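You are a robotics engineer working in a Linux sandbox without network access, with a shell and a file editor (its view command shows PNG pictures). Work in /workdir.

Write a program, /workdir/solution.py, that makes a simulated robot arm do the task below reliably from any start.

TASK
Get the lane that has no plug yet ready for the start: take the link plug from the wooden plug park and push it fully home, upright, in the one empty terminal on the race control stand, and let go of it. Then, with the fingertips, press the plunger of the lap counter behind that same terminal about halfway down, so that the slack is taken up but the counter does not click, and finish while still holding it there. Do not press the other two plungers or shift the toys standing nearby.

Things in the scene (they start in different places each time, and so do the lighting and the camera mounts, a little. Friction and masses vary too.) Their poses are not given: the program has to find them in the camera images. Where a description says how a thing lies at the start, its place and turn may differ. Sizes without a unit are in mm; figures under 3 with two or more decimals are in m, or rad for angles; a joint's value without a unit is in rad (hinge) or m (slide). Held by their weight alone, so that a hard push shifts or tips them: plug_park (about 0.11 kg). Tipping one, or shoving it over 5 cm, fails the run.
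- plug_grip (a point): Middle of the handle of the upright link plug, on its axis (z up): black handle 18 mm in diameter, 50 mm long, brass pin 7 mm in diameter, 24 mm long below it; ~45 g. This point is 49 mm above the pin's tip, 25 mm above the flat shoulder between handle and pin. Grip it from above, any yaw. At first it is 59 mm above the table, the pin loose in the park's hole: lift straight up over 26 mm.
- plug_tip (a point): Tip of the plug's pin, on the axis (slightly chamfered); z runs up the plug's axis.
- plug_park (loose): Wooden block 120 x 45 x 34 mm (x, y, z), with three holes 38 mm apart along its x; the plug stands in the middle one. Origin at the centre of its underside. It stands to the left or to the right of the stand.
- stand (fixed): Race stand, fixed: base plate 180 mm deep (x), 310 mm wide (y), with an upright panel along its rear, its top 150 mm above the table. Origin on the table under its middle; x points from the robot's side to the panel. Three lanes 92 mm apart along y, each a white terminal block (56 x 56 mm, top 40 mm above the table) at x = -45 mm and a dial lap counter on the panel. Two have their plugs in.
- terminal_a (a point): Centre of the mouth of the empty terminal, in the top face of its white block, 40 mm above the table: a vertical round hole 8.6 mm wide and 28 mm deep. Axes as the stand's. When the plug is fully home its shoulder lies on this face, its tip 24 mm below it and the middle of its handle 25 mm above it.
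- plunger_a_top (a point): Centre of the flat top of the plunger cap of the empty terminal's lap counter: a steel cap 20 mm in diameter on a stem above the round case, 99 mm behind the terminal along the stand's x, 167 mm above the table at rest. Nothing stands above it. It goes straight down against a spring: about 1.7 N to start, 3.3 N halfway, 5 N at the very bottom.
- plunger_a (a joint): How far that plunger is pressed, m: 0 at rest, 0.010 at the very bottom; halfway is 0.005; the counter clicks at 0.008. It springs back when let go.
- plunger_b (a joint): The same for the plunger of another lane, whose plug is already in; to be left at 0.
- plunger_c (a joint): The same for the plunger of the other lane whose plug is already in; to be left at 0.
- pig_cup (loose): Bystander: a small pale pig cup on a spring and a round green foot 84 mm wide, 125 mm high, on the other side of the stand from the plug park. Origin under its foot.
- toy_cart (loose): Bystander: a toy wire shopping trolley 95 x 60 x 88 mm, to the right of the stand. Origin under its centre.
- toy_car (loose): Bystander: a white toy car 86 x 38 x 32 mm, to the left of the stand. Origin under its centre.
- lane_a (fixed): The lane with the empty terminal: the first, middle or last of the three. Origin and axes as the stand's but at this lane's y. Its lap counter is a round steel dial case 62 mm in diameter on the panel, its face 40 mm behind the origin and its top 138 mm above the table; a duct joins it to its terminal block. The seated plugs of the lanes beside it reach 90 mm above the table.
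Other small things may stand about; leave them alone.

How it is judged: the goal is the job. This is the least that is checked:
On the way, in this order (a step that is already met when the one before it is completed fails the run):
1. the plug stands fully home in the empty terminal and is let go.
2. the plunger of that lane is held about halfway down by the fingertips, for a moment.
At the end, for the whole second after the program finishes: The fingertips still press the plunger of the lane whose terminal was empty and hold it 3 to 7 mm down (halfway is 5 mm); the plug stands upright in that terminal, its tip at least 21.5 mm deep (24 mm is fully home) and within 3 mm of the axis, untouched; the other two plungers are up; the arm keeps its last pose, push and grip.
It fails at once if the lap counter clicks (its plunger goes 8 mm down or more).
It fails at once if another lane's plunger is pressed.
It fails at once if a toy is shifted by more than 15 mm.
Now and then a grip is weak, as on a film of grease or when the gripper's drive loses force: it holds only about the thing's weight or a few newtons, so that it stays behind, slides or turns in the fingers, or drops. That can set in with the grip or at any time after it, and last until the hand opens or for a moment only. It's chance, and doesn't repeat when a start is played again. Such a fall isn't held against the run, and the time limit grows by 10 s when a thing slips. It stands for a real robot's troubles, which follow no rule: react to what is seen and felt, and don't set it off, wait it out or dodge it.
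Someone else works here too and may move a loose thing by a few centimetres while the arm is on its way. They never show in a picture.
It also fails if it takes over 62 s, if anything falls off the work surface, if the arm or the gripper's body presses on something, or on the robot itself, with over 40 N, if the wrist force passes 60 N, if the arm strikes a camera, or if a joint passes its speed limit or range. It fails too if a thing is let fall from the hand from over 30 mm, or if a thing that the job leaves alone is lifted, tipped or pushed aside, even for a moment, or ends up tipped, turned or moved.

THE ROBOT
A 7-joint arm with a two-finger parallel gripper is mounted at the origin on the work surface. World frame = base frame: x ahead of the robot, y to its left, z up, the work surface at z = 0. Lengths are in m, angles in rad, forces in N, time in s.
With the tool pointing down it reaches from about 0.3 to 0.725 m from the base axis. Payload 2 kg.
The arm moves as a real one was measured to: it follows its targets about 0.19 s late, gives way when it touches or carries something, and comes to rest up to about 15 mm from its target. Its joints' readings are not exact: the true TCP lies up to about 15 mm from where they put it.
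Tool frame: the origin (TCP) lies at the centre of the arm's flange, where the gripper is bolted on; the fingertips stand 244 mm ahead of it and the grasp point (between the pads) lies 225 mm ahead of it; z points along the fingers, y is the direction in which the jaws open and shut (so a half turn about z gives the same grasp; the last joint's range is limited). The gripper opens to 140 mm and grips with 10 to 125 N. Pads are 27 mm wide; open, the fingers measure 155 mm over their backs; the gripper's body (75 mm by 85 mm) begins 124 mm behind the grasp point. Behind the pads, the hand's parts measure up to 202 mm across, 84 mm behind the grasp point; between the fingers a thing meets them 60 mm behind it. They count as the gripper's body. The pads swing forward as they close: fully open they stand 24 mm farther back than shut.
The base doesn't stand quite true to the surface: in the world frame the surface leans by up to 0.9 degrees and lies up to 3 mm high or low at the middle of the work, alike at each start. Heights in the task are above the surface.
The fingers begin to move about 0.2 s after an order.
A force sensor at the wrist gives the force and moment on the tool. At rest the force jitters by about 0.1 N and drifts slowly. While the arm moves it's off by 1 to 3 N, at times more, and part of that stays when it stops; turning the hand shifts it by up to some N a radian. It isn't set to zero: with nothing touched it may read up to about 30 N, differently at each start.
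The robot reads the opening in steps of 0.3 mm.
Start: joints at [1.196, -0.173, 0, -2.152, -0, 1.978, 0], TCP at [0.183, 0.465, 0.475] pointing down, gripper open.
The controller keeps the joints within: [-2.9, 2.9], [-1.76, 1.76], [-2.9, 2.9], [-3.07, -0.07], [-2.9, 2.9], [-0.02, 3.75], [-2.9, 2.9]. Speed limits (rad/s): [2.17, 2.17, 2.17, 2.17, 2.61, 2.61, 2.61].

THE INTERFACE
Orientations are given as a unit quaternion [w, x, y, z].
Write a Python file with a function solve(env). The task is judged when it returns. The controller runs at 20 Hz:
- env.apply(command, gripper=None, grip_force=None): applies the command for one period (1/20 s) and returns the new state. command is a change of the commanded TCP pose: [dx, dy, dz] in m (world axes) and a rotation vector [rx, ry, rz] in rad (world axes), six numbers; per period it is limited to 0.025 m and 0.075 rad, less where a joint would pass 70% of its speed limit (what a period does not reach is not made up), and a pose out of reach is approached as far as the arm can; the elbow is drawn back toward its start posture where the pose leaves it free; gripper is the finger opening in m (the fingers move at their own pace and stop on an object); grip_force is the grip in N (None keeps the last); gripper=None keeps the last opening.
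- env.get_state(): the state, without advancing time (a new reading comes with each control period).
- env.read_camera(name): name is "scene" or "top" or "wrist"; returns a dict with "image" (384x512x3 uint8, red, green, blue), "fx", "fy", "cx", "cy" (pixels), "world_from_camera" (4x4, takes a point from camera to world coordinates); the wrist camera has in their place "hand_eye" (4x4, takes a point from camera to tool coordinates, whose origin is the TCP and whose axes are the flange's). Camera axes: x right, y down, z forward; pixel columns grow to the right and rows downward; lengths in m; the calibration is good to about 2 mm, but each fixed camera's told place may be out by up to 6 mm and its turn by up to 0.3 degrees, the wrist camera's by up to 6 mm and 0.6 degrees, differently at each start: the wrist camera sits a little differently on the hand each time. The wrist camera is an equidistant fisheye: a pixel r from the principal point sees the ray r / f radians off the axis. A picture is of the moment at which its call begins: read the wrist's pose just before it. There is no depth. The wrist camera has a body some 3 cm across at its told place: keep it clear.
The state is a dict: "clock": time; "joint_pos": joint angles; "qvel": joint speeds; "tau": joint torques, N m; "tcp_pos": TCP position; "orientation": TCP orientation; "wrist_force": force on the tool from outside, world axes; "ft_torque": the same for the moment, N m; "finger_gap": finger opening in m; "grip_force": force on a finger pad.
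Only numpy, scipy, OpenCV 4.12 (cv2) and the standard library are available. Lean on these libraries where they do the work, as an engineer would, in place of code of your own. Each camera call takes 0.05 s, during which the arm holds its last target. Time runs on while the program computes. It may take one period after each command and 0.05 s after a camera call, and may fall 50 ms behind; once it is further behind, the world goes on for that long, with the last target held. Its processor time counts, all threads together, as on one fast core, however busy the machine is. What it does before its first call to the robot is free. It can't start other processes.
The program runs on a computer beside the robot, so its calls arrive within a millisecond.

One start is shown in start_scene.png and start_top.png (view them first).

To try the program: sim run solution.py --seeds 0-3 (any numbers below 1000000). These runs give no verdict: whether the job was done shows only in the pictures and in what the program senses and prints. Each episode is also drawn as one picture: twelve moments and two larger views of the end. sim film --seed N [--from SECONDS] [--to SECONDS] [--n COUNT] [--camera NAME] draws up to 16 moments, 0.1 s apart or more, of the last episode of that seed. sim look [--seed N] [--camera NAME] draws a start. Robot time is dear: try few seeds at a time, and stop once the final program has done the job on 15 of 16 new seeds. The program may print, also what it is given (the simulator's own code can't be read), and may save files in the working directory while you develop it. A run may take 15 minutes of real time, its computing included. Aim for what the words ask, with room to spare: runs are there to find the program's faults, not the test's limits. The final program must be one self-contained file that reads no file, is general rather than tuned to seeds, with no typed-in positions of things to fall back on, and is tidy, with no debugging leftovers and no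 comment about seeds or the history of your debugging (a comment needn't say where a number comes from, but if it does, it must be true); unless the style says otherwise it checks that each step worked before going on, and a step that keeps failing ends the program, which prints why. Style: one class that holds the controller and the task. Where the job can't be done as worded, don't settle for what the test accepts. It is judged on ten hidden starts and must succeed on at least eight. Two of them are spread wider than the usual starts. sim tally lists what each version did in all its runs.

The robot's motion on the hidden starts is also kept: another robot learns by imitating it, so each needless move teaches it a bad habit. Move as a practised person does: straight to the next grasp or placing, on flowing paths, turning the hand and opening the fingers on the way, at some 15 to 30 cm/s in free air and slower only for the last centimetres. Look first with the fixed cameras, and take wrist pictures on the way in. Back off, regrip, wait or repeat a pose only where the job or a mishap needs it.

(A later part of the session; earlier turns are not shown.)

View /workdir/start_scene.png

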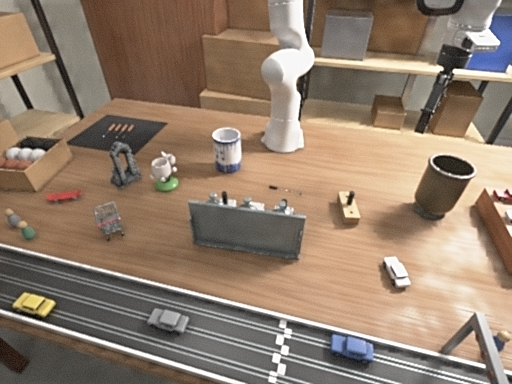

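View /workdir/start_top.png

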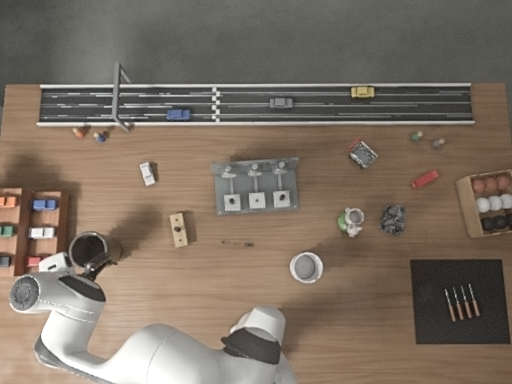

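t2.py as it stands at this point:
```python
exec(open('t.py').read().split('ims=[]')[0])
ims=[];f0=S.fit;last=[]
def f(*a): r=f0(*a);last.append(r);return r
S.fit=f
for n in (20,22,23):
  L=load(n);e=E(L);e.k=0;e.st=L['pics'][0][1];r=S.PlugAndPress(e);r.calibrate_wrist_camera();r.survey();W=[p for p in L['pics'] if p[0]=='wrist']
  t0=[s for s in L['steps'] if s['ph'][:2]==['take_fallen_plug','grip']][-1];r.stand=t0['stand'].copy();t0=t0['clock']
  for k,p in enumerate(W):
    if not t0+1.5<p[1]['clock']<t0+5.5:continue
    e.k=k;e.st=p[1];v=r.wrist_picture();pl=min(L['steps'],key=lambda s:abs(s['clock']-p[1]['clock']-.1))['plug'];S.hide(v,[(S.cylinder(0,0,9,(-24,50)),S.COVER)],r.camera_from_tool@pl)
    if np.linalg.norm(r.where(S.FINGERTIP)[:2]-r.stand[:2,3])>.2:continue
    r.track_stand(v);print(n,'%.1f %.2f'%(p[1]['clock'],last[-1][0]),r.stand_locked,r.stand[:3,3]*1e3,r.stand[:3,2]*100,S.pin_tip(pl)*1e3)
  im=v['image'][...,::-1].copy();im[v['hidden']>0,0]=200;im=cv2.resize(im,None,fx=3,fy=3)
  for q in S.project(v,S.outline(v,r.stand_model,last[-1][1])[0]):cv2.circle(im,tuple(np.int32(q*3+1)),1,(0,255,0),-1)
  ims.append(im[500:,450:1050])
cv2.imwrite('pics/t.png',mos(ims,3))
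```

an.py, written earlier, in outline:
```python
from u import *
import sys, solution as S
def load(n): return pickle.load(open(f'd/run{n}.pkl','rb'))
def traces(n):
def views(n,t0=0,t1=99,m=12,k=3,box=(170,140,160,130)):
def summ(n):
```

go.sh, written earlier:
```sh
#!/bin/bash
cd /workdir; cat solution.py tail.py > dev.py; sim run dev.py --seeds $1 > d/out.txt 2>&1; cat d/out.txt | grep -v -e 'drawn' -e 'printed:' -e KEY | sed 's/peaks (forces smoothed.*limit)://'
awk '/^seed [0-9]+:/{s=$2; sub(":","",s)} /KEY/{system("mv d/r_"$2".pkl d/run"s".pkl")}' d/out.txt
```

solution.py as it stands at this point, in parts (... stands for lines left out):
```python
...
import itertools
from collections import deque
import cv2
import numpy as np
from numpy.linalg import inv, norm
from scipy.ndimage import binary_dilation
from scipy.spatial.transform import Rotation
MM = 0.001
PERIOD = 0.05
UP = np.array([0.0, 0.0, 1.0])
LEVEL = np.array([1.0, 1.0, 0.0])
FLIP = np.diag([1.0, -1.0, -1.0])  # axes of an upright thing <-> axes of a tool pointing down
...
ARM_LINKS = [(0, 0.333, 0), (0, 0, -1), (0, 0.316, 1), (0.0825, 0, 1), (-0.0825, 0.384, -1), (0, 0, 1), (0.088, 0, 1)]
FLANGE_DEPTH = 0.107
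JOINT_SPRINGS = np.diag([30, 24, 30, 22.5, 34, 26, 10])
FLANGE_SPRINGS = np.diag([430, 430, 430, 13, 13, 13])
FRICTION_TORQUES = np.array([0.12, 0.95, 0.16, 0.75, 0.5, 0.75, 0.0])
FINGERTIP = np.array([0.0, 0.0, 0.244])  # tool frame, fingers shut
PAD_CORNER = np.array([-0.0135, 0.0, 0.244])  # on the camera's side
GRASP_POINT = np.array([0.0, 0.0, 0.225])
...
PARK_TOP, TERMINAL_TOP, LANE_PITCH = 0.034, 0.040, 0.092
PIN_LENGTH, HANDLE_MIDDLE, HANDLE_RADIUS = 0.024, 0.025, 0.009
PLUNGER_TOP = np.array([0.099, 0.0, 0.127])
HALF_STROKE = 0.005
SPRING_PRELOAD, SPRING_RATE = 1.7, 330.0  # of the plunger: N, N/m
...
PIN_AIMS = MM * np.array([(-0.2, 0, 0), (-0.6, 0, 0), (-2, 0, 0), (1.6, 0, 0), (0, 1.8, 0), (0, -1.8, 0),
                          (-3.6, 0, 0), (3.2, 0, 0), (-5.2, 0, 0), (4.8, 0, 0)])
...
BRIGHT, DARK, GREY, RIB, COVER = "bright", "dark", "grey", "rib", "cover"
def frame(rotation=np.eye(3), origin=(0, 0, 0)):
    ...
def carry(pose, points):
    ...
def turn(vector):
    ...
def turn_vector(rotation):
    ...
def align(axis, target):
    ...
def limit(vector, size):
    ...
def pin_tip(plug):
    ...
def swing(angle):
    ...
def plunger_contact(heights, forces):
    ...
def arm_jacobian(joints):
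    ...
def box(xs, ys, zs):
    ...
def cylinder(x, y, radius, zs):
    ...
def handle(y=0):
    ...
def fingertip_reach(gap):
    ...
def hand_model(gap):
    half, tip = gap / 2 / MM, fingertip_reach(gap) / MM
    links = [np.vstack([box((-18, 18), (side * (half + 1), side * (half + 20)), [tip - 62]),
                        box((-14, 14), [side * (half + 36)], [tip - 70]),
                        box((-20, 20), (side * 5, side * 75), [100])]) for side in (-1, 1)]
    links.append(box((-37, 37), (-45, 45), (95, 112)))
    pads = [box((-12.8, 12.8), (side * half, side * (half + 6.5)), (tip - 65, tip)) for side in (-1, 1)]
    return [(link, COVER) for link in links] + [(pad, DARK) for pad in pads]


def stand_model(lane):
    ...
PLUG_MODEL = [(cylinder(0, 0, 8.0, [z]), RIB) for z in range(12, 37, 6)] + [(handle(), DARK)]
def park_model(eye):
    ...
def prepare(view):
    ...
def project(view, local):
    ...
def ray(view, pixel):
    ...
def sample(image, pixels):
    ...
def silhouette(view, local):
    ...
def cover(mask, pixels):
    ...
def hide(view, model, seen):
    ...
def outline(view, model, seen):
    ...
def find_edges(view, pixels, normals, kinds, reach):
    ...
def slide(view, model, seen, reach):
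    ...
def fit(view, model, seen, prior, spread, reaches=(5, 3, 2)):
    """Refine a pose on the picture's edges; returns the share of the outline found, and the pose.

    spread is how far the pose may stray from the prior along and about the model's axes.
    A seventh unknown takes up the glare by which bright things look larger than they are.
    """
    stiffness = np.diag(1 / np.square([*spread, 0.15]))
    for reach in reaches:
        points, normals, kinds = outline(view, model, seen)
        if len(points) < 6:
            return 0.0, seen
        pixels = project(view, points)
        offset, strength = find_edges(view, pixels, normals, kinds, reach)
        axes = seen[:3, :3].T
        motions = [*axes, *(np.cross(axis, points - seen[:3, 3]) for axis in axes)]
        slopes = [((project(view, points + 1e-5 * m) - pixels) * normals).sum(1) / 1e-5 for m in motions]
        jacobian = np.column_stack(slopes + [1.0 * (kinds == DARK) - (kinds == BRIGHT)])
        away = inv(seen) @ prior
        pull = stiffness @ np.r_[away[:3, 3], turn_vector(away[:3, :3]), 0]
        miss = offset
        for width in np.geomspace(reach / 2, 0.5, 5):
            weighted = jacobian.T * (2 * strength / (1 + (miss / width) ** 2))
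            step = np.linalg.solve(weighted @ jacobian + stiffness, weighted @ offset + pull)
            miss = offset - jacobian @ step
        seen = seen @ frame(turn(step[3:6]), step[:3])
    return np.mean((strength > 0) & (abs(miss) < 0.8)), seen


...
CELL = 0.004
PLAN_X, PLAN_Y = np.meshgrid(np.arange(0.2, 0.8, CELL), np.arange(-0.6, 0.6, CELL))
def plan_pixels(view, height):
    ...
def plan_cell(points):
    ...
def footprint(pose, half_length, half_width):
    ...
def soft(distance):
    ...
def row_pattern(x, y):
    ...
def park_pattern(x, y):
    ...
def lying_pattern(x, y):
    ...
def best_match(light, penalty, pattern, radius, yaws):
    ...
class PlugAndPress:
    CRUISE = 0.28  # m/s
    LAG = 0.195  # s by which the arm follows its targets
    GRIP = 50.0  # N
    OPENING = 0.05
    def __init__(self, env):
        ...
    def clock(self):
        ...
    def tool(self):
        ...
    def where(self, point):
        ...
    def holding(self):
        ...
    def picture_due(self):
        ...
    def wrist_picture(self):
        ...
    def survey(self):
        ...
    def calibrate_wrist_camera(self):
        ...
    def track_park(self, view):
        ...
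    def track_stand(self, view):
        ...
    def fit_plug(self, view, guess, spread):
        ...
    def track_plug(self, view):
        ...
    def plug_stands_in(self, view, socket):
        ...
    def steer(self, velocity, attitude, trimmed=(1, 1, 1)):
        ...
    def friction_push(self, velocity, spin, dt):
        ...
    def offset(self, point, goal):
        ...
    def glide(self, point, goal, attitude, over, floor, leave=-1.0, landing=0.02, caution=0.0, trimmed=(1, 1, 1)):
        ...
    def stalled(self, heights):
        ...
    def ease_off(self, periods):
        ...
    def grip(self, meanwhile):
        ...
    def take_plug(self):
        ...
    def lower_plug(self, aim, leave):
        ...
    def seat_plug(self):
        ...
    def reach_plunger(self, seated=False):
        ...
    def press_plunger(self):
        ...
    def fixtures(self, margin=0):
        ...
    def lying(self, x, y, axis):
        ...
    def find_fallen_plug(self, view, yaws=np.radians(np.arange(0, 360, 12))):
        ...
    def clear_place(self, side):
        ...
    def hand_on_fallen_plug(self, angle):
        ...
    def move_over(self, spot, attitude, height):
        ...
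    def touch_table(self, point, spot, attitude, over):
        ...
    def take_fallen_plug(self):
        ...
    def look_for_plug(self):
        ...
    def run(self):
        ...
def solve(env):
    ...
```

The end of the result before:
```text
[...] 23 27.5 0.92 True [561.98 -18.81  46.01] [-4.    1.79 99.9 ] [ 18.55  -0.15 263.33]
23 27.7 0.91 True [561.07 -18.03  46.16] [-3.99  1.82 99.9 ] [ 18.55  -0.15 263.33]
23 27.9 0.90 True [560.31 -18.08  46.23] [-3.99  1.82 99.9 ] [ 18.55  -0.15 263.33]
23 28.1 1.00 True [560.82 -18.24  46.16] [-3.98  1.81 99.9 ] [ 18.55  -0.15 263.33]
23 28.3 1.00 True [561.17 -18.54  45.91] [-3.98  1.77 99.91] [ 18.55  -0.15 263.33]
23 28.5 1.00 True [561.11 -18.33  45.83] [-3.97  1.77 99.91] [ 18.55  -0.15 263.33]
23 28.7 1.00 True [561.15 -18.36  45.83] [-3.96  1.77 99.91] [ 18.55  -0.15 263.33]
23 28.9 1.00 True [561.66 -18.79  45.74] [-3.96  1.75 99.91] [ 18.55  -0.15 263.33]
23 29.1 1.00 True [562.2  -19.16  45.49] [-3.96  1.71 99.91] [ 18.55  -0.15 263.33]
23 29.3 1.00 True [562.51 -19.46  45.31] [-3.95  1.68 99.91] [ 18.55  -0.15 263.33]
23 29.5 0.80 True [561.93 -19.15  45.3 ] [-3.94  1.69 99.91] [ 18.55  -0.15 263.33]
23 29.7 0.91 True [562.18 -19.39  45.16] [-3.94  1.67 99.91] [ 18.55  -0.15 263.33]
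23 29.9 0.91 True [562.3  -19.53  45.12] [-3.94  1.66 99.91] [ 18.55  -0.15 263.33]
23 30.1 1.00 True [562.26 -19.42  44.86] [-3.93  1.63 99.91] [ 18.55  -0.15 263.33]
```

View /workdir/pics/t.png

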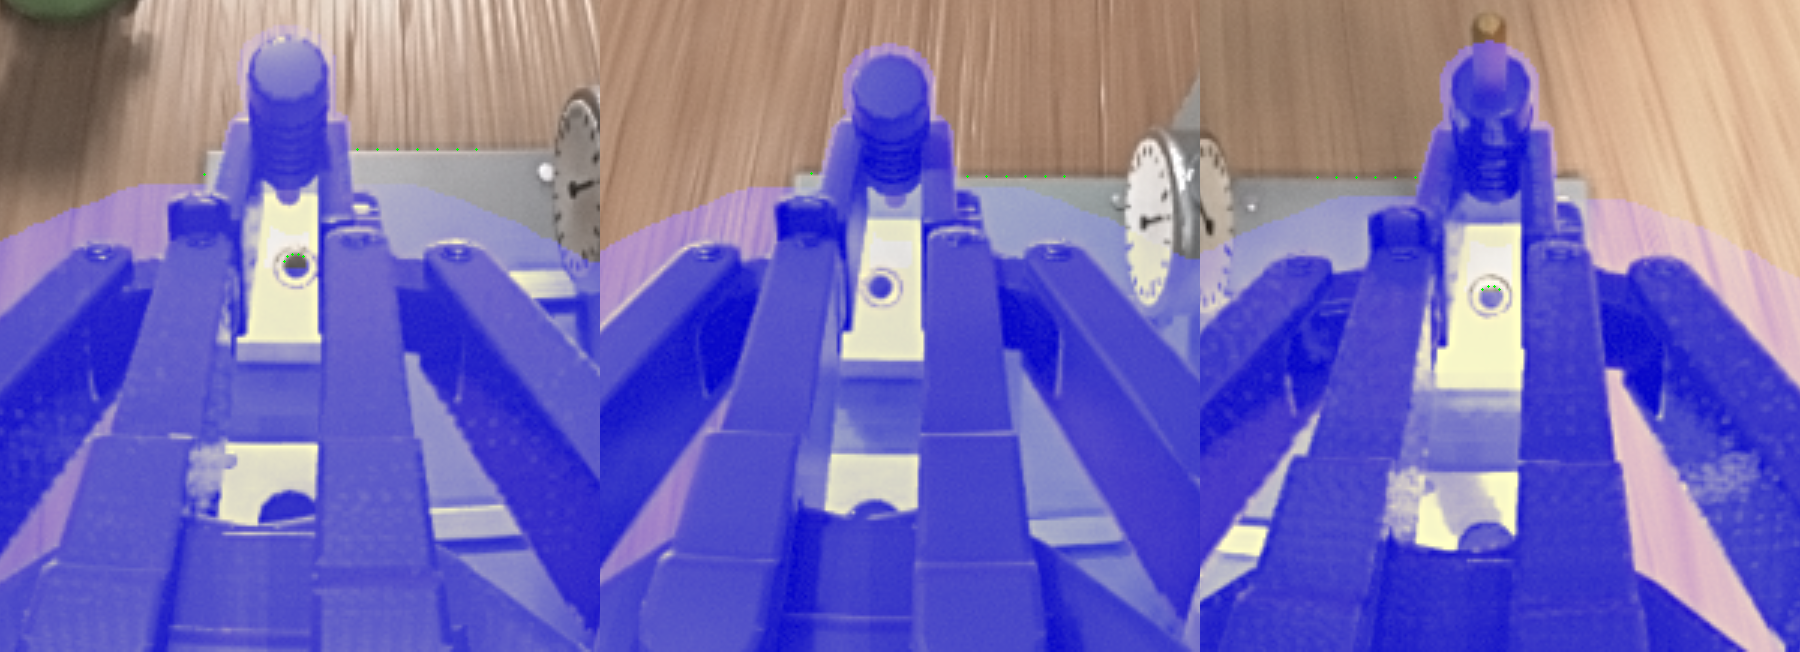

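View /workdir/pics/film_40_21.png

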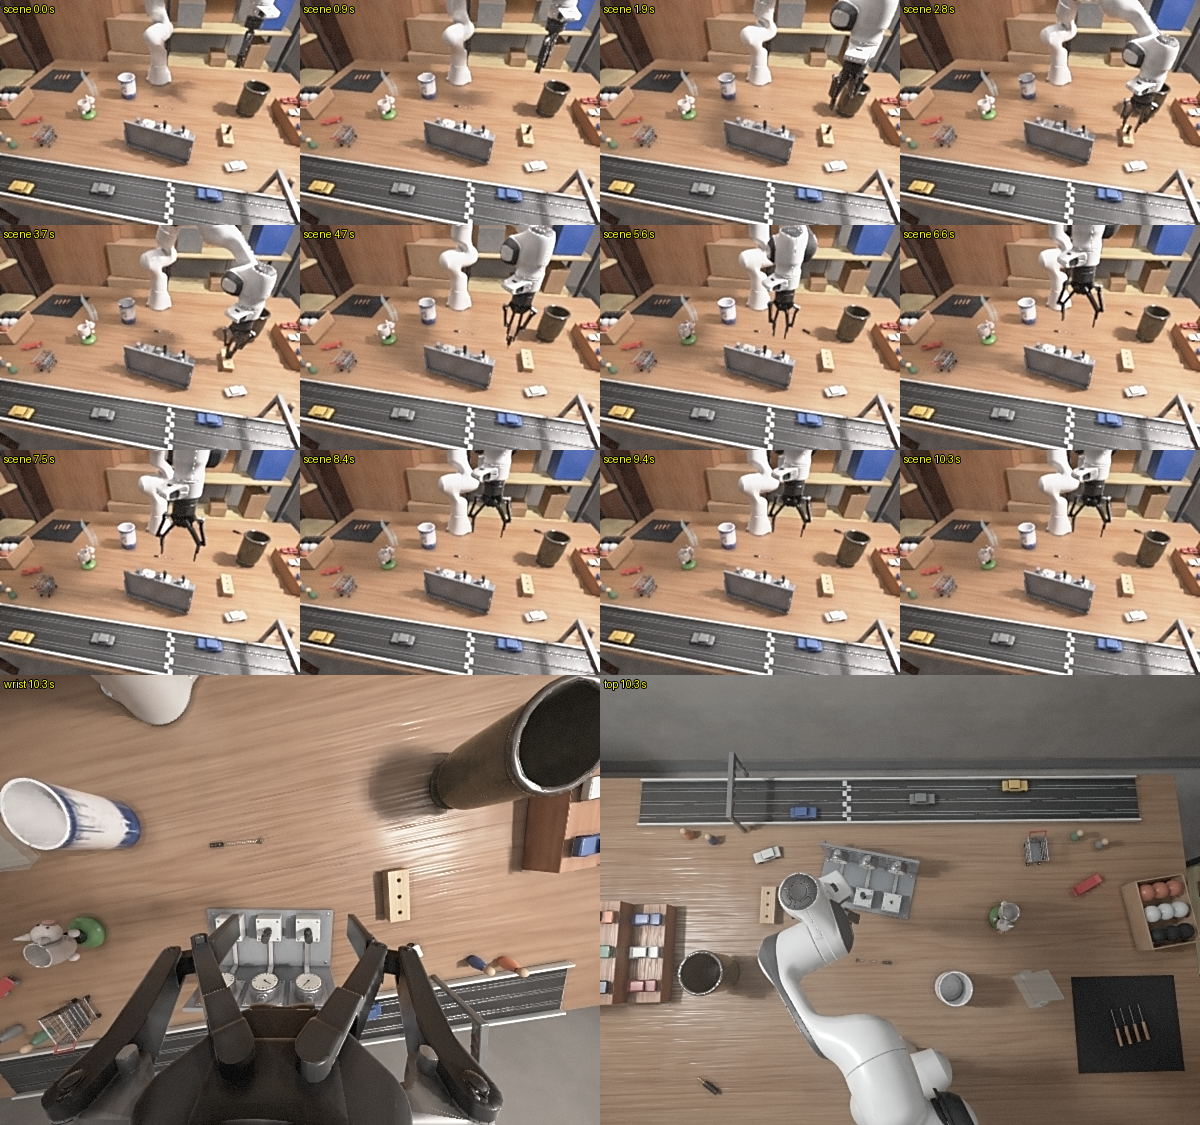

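```bash
cd /workdir; python3 - <<'E'
s=open('solution.py').read()
def rep(a,b):
    global s
    assert s.count(a)==1,(a,s.count(a)); s=s.replace(a,b)
a=s.index("    links = [np.vstack");b=s.index("    pads = [box")
s=s[:a]+'''    links = [np.vstack([box((-17, 17), (side * (half + 3), side * (half + 18)), [tip - 64]),
                        box((-14, 14), [side * (half + 36)], [tip - 70]),
                        box((-18, 18), (side * 7, side * 70), [100])]) for side in (-1, 1)]
    links.append(box((-9, 37), (-45, 45), (95, 101)))
'''+s[b:]
rep("if len(points) < 6:","if len(points) < 20:")
open('solution.py','w').write(s)
E
python3 t2.py | awk 'NR%3==0'
```

View /workdir/pics/t.png

```text
20 20.4 0.81 True [538.68 122.41  35.02] [-0.71  3.39 99.94] [ 16.26  -0.66 261.06]
20 21.0 0.90 True [537.68 124.02  34.03] [-0.95  3.6  99.93] [ 16.26  -0.66 261.06]
20 21.6 0.96 True [537.63 124.32  33.13] [-1.11  3.8  99.92] [ 16.26  -0.66 261.06]
20 22.2 1.00 True [537.66 124.15  33.33] [-1.25  3.94 99.91] [ 16.26  -0.66 261.06]
20 22.8 1.00 True [537.64 124.13  33.64] [-1.38  4.04 99.91] [ 16.26  -0.66 261.06]
20 23.4 1.00 True [537.78 124.1   33.79] [-1.48  4.11 99.9 ] [ 16.26  -0.66 261.06]
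22 19.5 0.93 True [538.43  35.47  40.86] [-2.84  1.99 99.94] [ 20.56  -0.44 265.42]
22 20.1 0.97 True [534.21  35.52  34.82] [-2.79  2.21 99.94] [ 20.56  -0.44 265.42]
22 20.7 0.97 True [533.6   35.95  33.04] [-2.71  2.46 99.93] [ 20.56  -0.44 265.42]
22 21.3 0.97 True [533.51  35.89  33.64] [-2.61  2.66 99.93] [ 20.56  -0.44 265.42]
22 21.9 0.97 True [533.61  35.79  33.99] [-2.46  2.75 99.93] [ 20.56  -0.44 265.42]
22 22.5 0.98 True [533.75  35.99  32.82] [-2.24  2.87 99.93] [ 20.56  -0.44 265.42]
23 26.3 0.76 True [559.35 -23.65  45.46] [-3.33  2.06 99.92] [ 18.55  -0.15 263.33]
23 26.9 0.93 True [561.46 -21.18  45.17] [-3.26  1.92 99.93] [ 18.55  -0.15 263.33]
23 27.5 0.75 True [562.13 -20.85  40.9 ] [-3.26  1.57 99.93] [ 18.55  -0.15 263.33]
23 28.1 0.81 True [562.35 -20.95  40.78] [-3.21  1.07 99.94] [ 18.55  -0.15 263.33]
23 28.7 0.84 True [562.42 -20.99  40.91] [-3.21  0.71 99.95] [ 18.55  -0.15 263.33]
23 29.3 0.82 True [562.4 -20.8  42. ] [-3.2   0.56 99.95] [ 18.55  -0.15 263.33]
23 29.9 0.79 True [562.37 -20.78  42.43] [-3.25  0.44 99.95] [ 18.55  -0.15 263.33]
```

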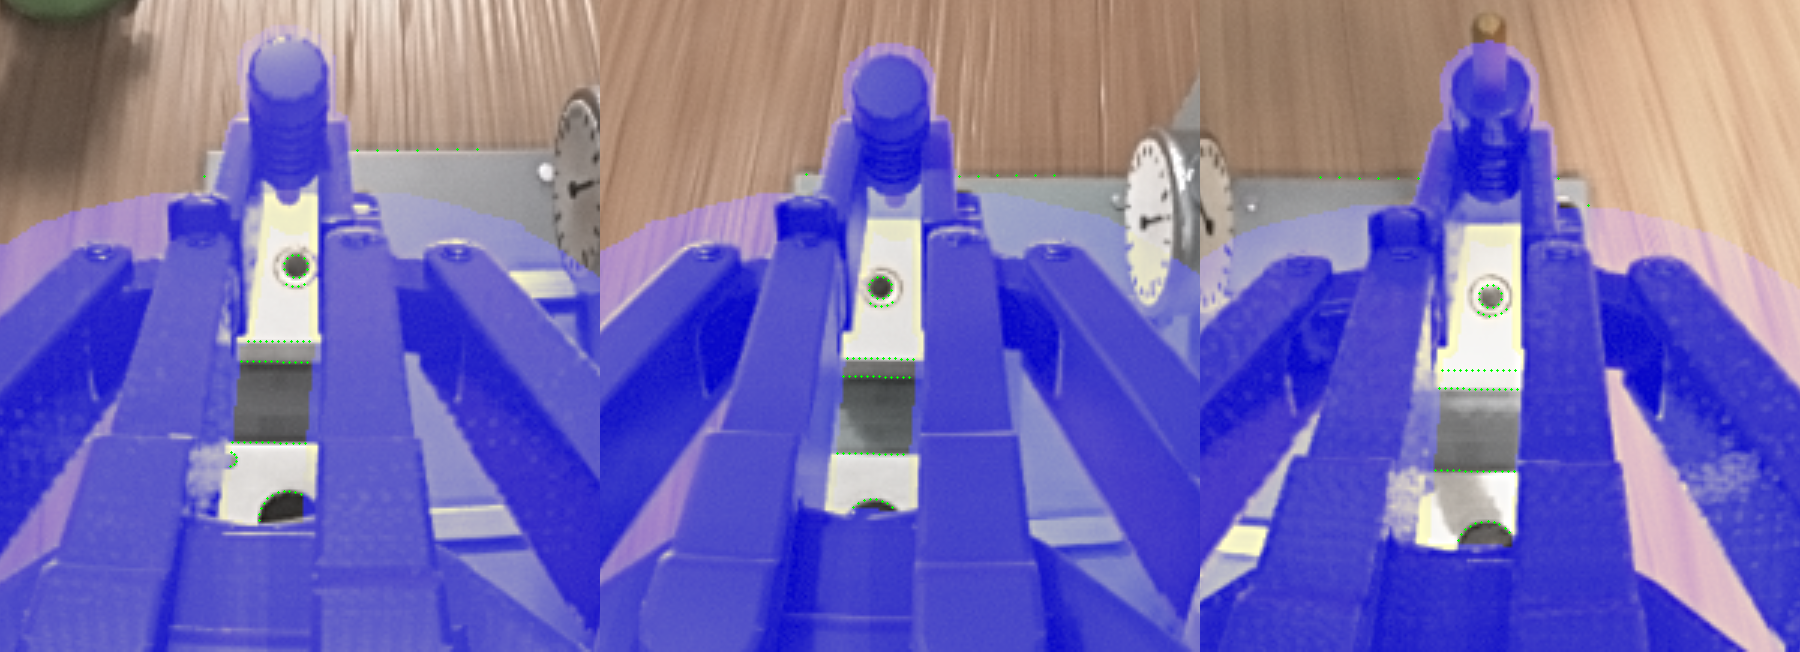

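```bash
cd /workdir; ./go.sh 20,22,23,24 dcfg.py drop.py;  python3 -c "
from an import *
for n in (20,22,23,24):summ(n)"
```

```text
seed 20: ran (19.52 s, 0.28 s of it while the program computed)
   {'wrist_N': 7.96, 'joint_speed': 0.36}
    The plug is neither held nor home; looking for it.
    Plug seated; plunger 4.8 mm down against 3.2 N
seed 22: ran (37.08 s, 1.23 s of it while the program computed)
   {'wrist_N': 12.92, 'joint_speed': 0.54}
    The plug is neither held nor home; looking for it.
    fallen 0.63007635 0.49200000000000027 -0.09599999999999953 1.4660765716752369
    fallen 0.6902023 0.49200000000000027 -0.09599999999999953 1.4660765716752369
    fallen 0.7718957 0.49200000000000027 -0.09599999999999953 1.4657314169452247
    The pin stopped short of home; lifting it to try again.
    The pin stopped short of home; lifting it to try again.
    The pin stopped short of home; lifting it to try again.
    Plug seated; plunger 5.5 mm down against 3.2 N
seed 23: ran (28.67 s, 1.02 s of it while the program computed)
   {'wrist_N': 14.23, 'joint_speed': 0.58}
    The plug is neither held nor home; looking for it.
    fallen 0.8042258 0.45600000000000024 0.08000000000000063 4.60766922526503
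    fallen 0.8041692 0.4160000000000002 0.08800000000000063 -1.780715552437117
    Plug seated; plunger 5.1 mm down against 3.0 N
seed 24: ran (36.48 s, 1.78 s of it while the program computed)
   {'wrist_N': 17.55, 'joint_speed': 0.5}
    The plug is neither held nor home; looking for it.
    fallen 0.76788646 0.7040000000000004 0.34800000000000086 4.60766922526503
    fallen 0.72286737 0.6360000000000003 0.30800000000000083 4.60766922526503
    fallen 0.41573697 0.4160000000000002 0.2720000000000008 -2.513685322372223
    The plug is neither held nor home; looking for it.
    fallen 0.6043755 0.3160000000000001 0.42800000000000094 0.6283185307179586
    fallen 0.7268128 0.5840000000000003 -0.20399999999999963 1.6755160819145565
    fallen 0.6871365 0.3920000000000002 -0.07599999999999951 1.4657618870426183
    Stopped: could not bring the plug to the terminal
4 run
20 T=17.9 entry [-0.4  -0.13] rimF 1.0 home [  0.54  -0.29 -23.14] plugz 251.9..254.3 gripF 0 parkshift 4 _park 0.78/0.83 stand 0.62/0.83 ds_in 0.67/0.74 pl [ 0.3  0.1 -4.2] min -4.2
22 T=35.4 entry [0.19 0.48] rimF 6.3 home [  0.71  -1.82 -17.94] plugz 251.6..247.6 gripF 0 parkshift 6 _park 0.53/0.80 stand 0.00/0.87 ds_in 0.11/0.29 pl [-1.6 -2.1 -3.7] min -3.7
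23 T=26.9 entry [ 2.93 -0.99] rimF 0.9 home [  0.37  -0.83 -24.44] plugz 251.4..254.2 gripF 0 parkshift 9 _park 0.00/0.84 stand 0.00/0.88 ds_in 0.21/0.50 pl [-3.4  1.2 -4.6] min -4.6
24 T=34.8 entry [ -81.47 -350.04] rimF -1.0 home [-3.7   0.16 18.24] plugz 252.9..250.6 gripF 0 parkshift 19 _park 0.00/0.81 stand 0.11/0.71 ds_in 0.00/0.17
```

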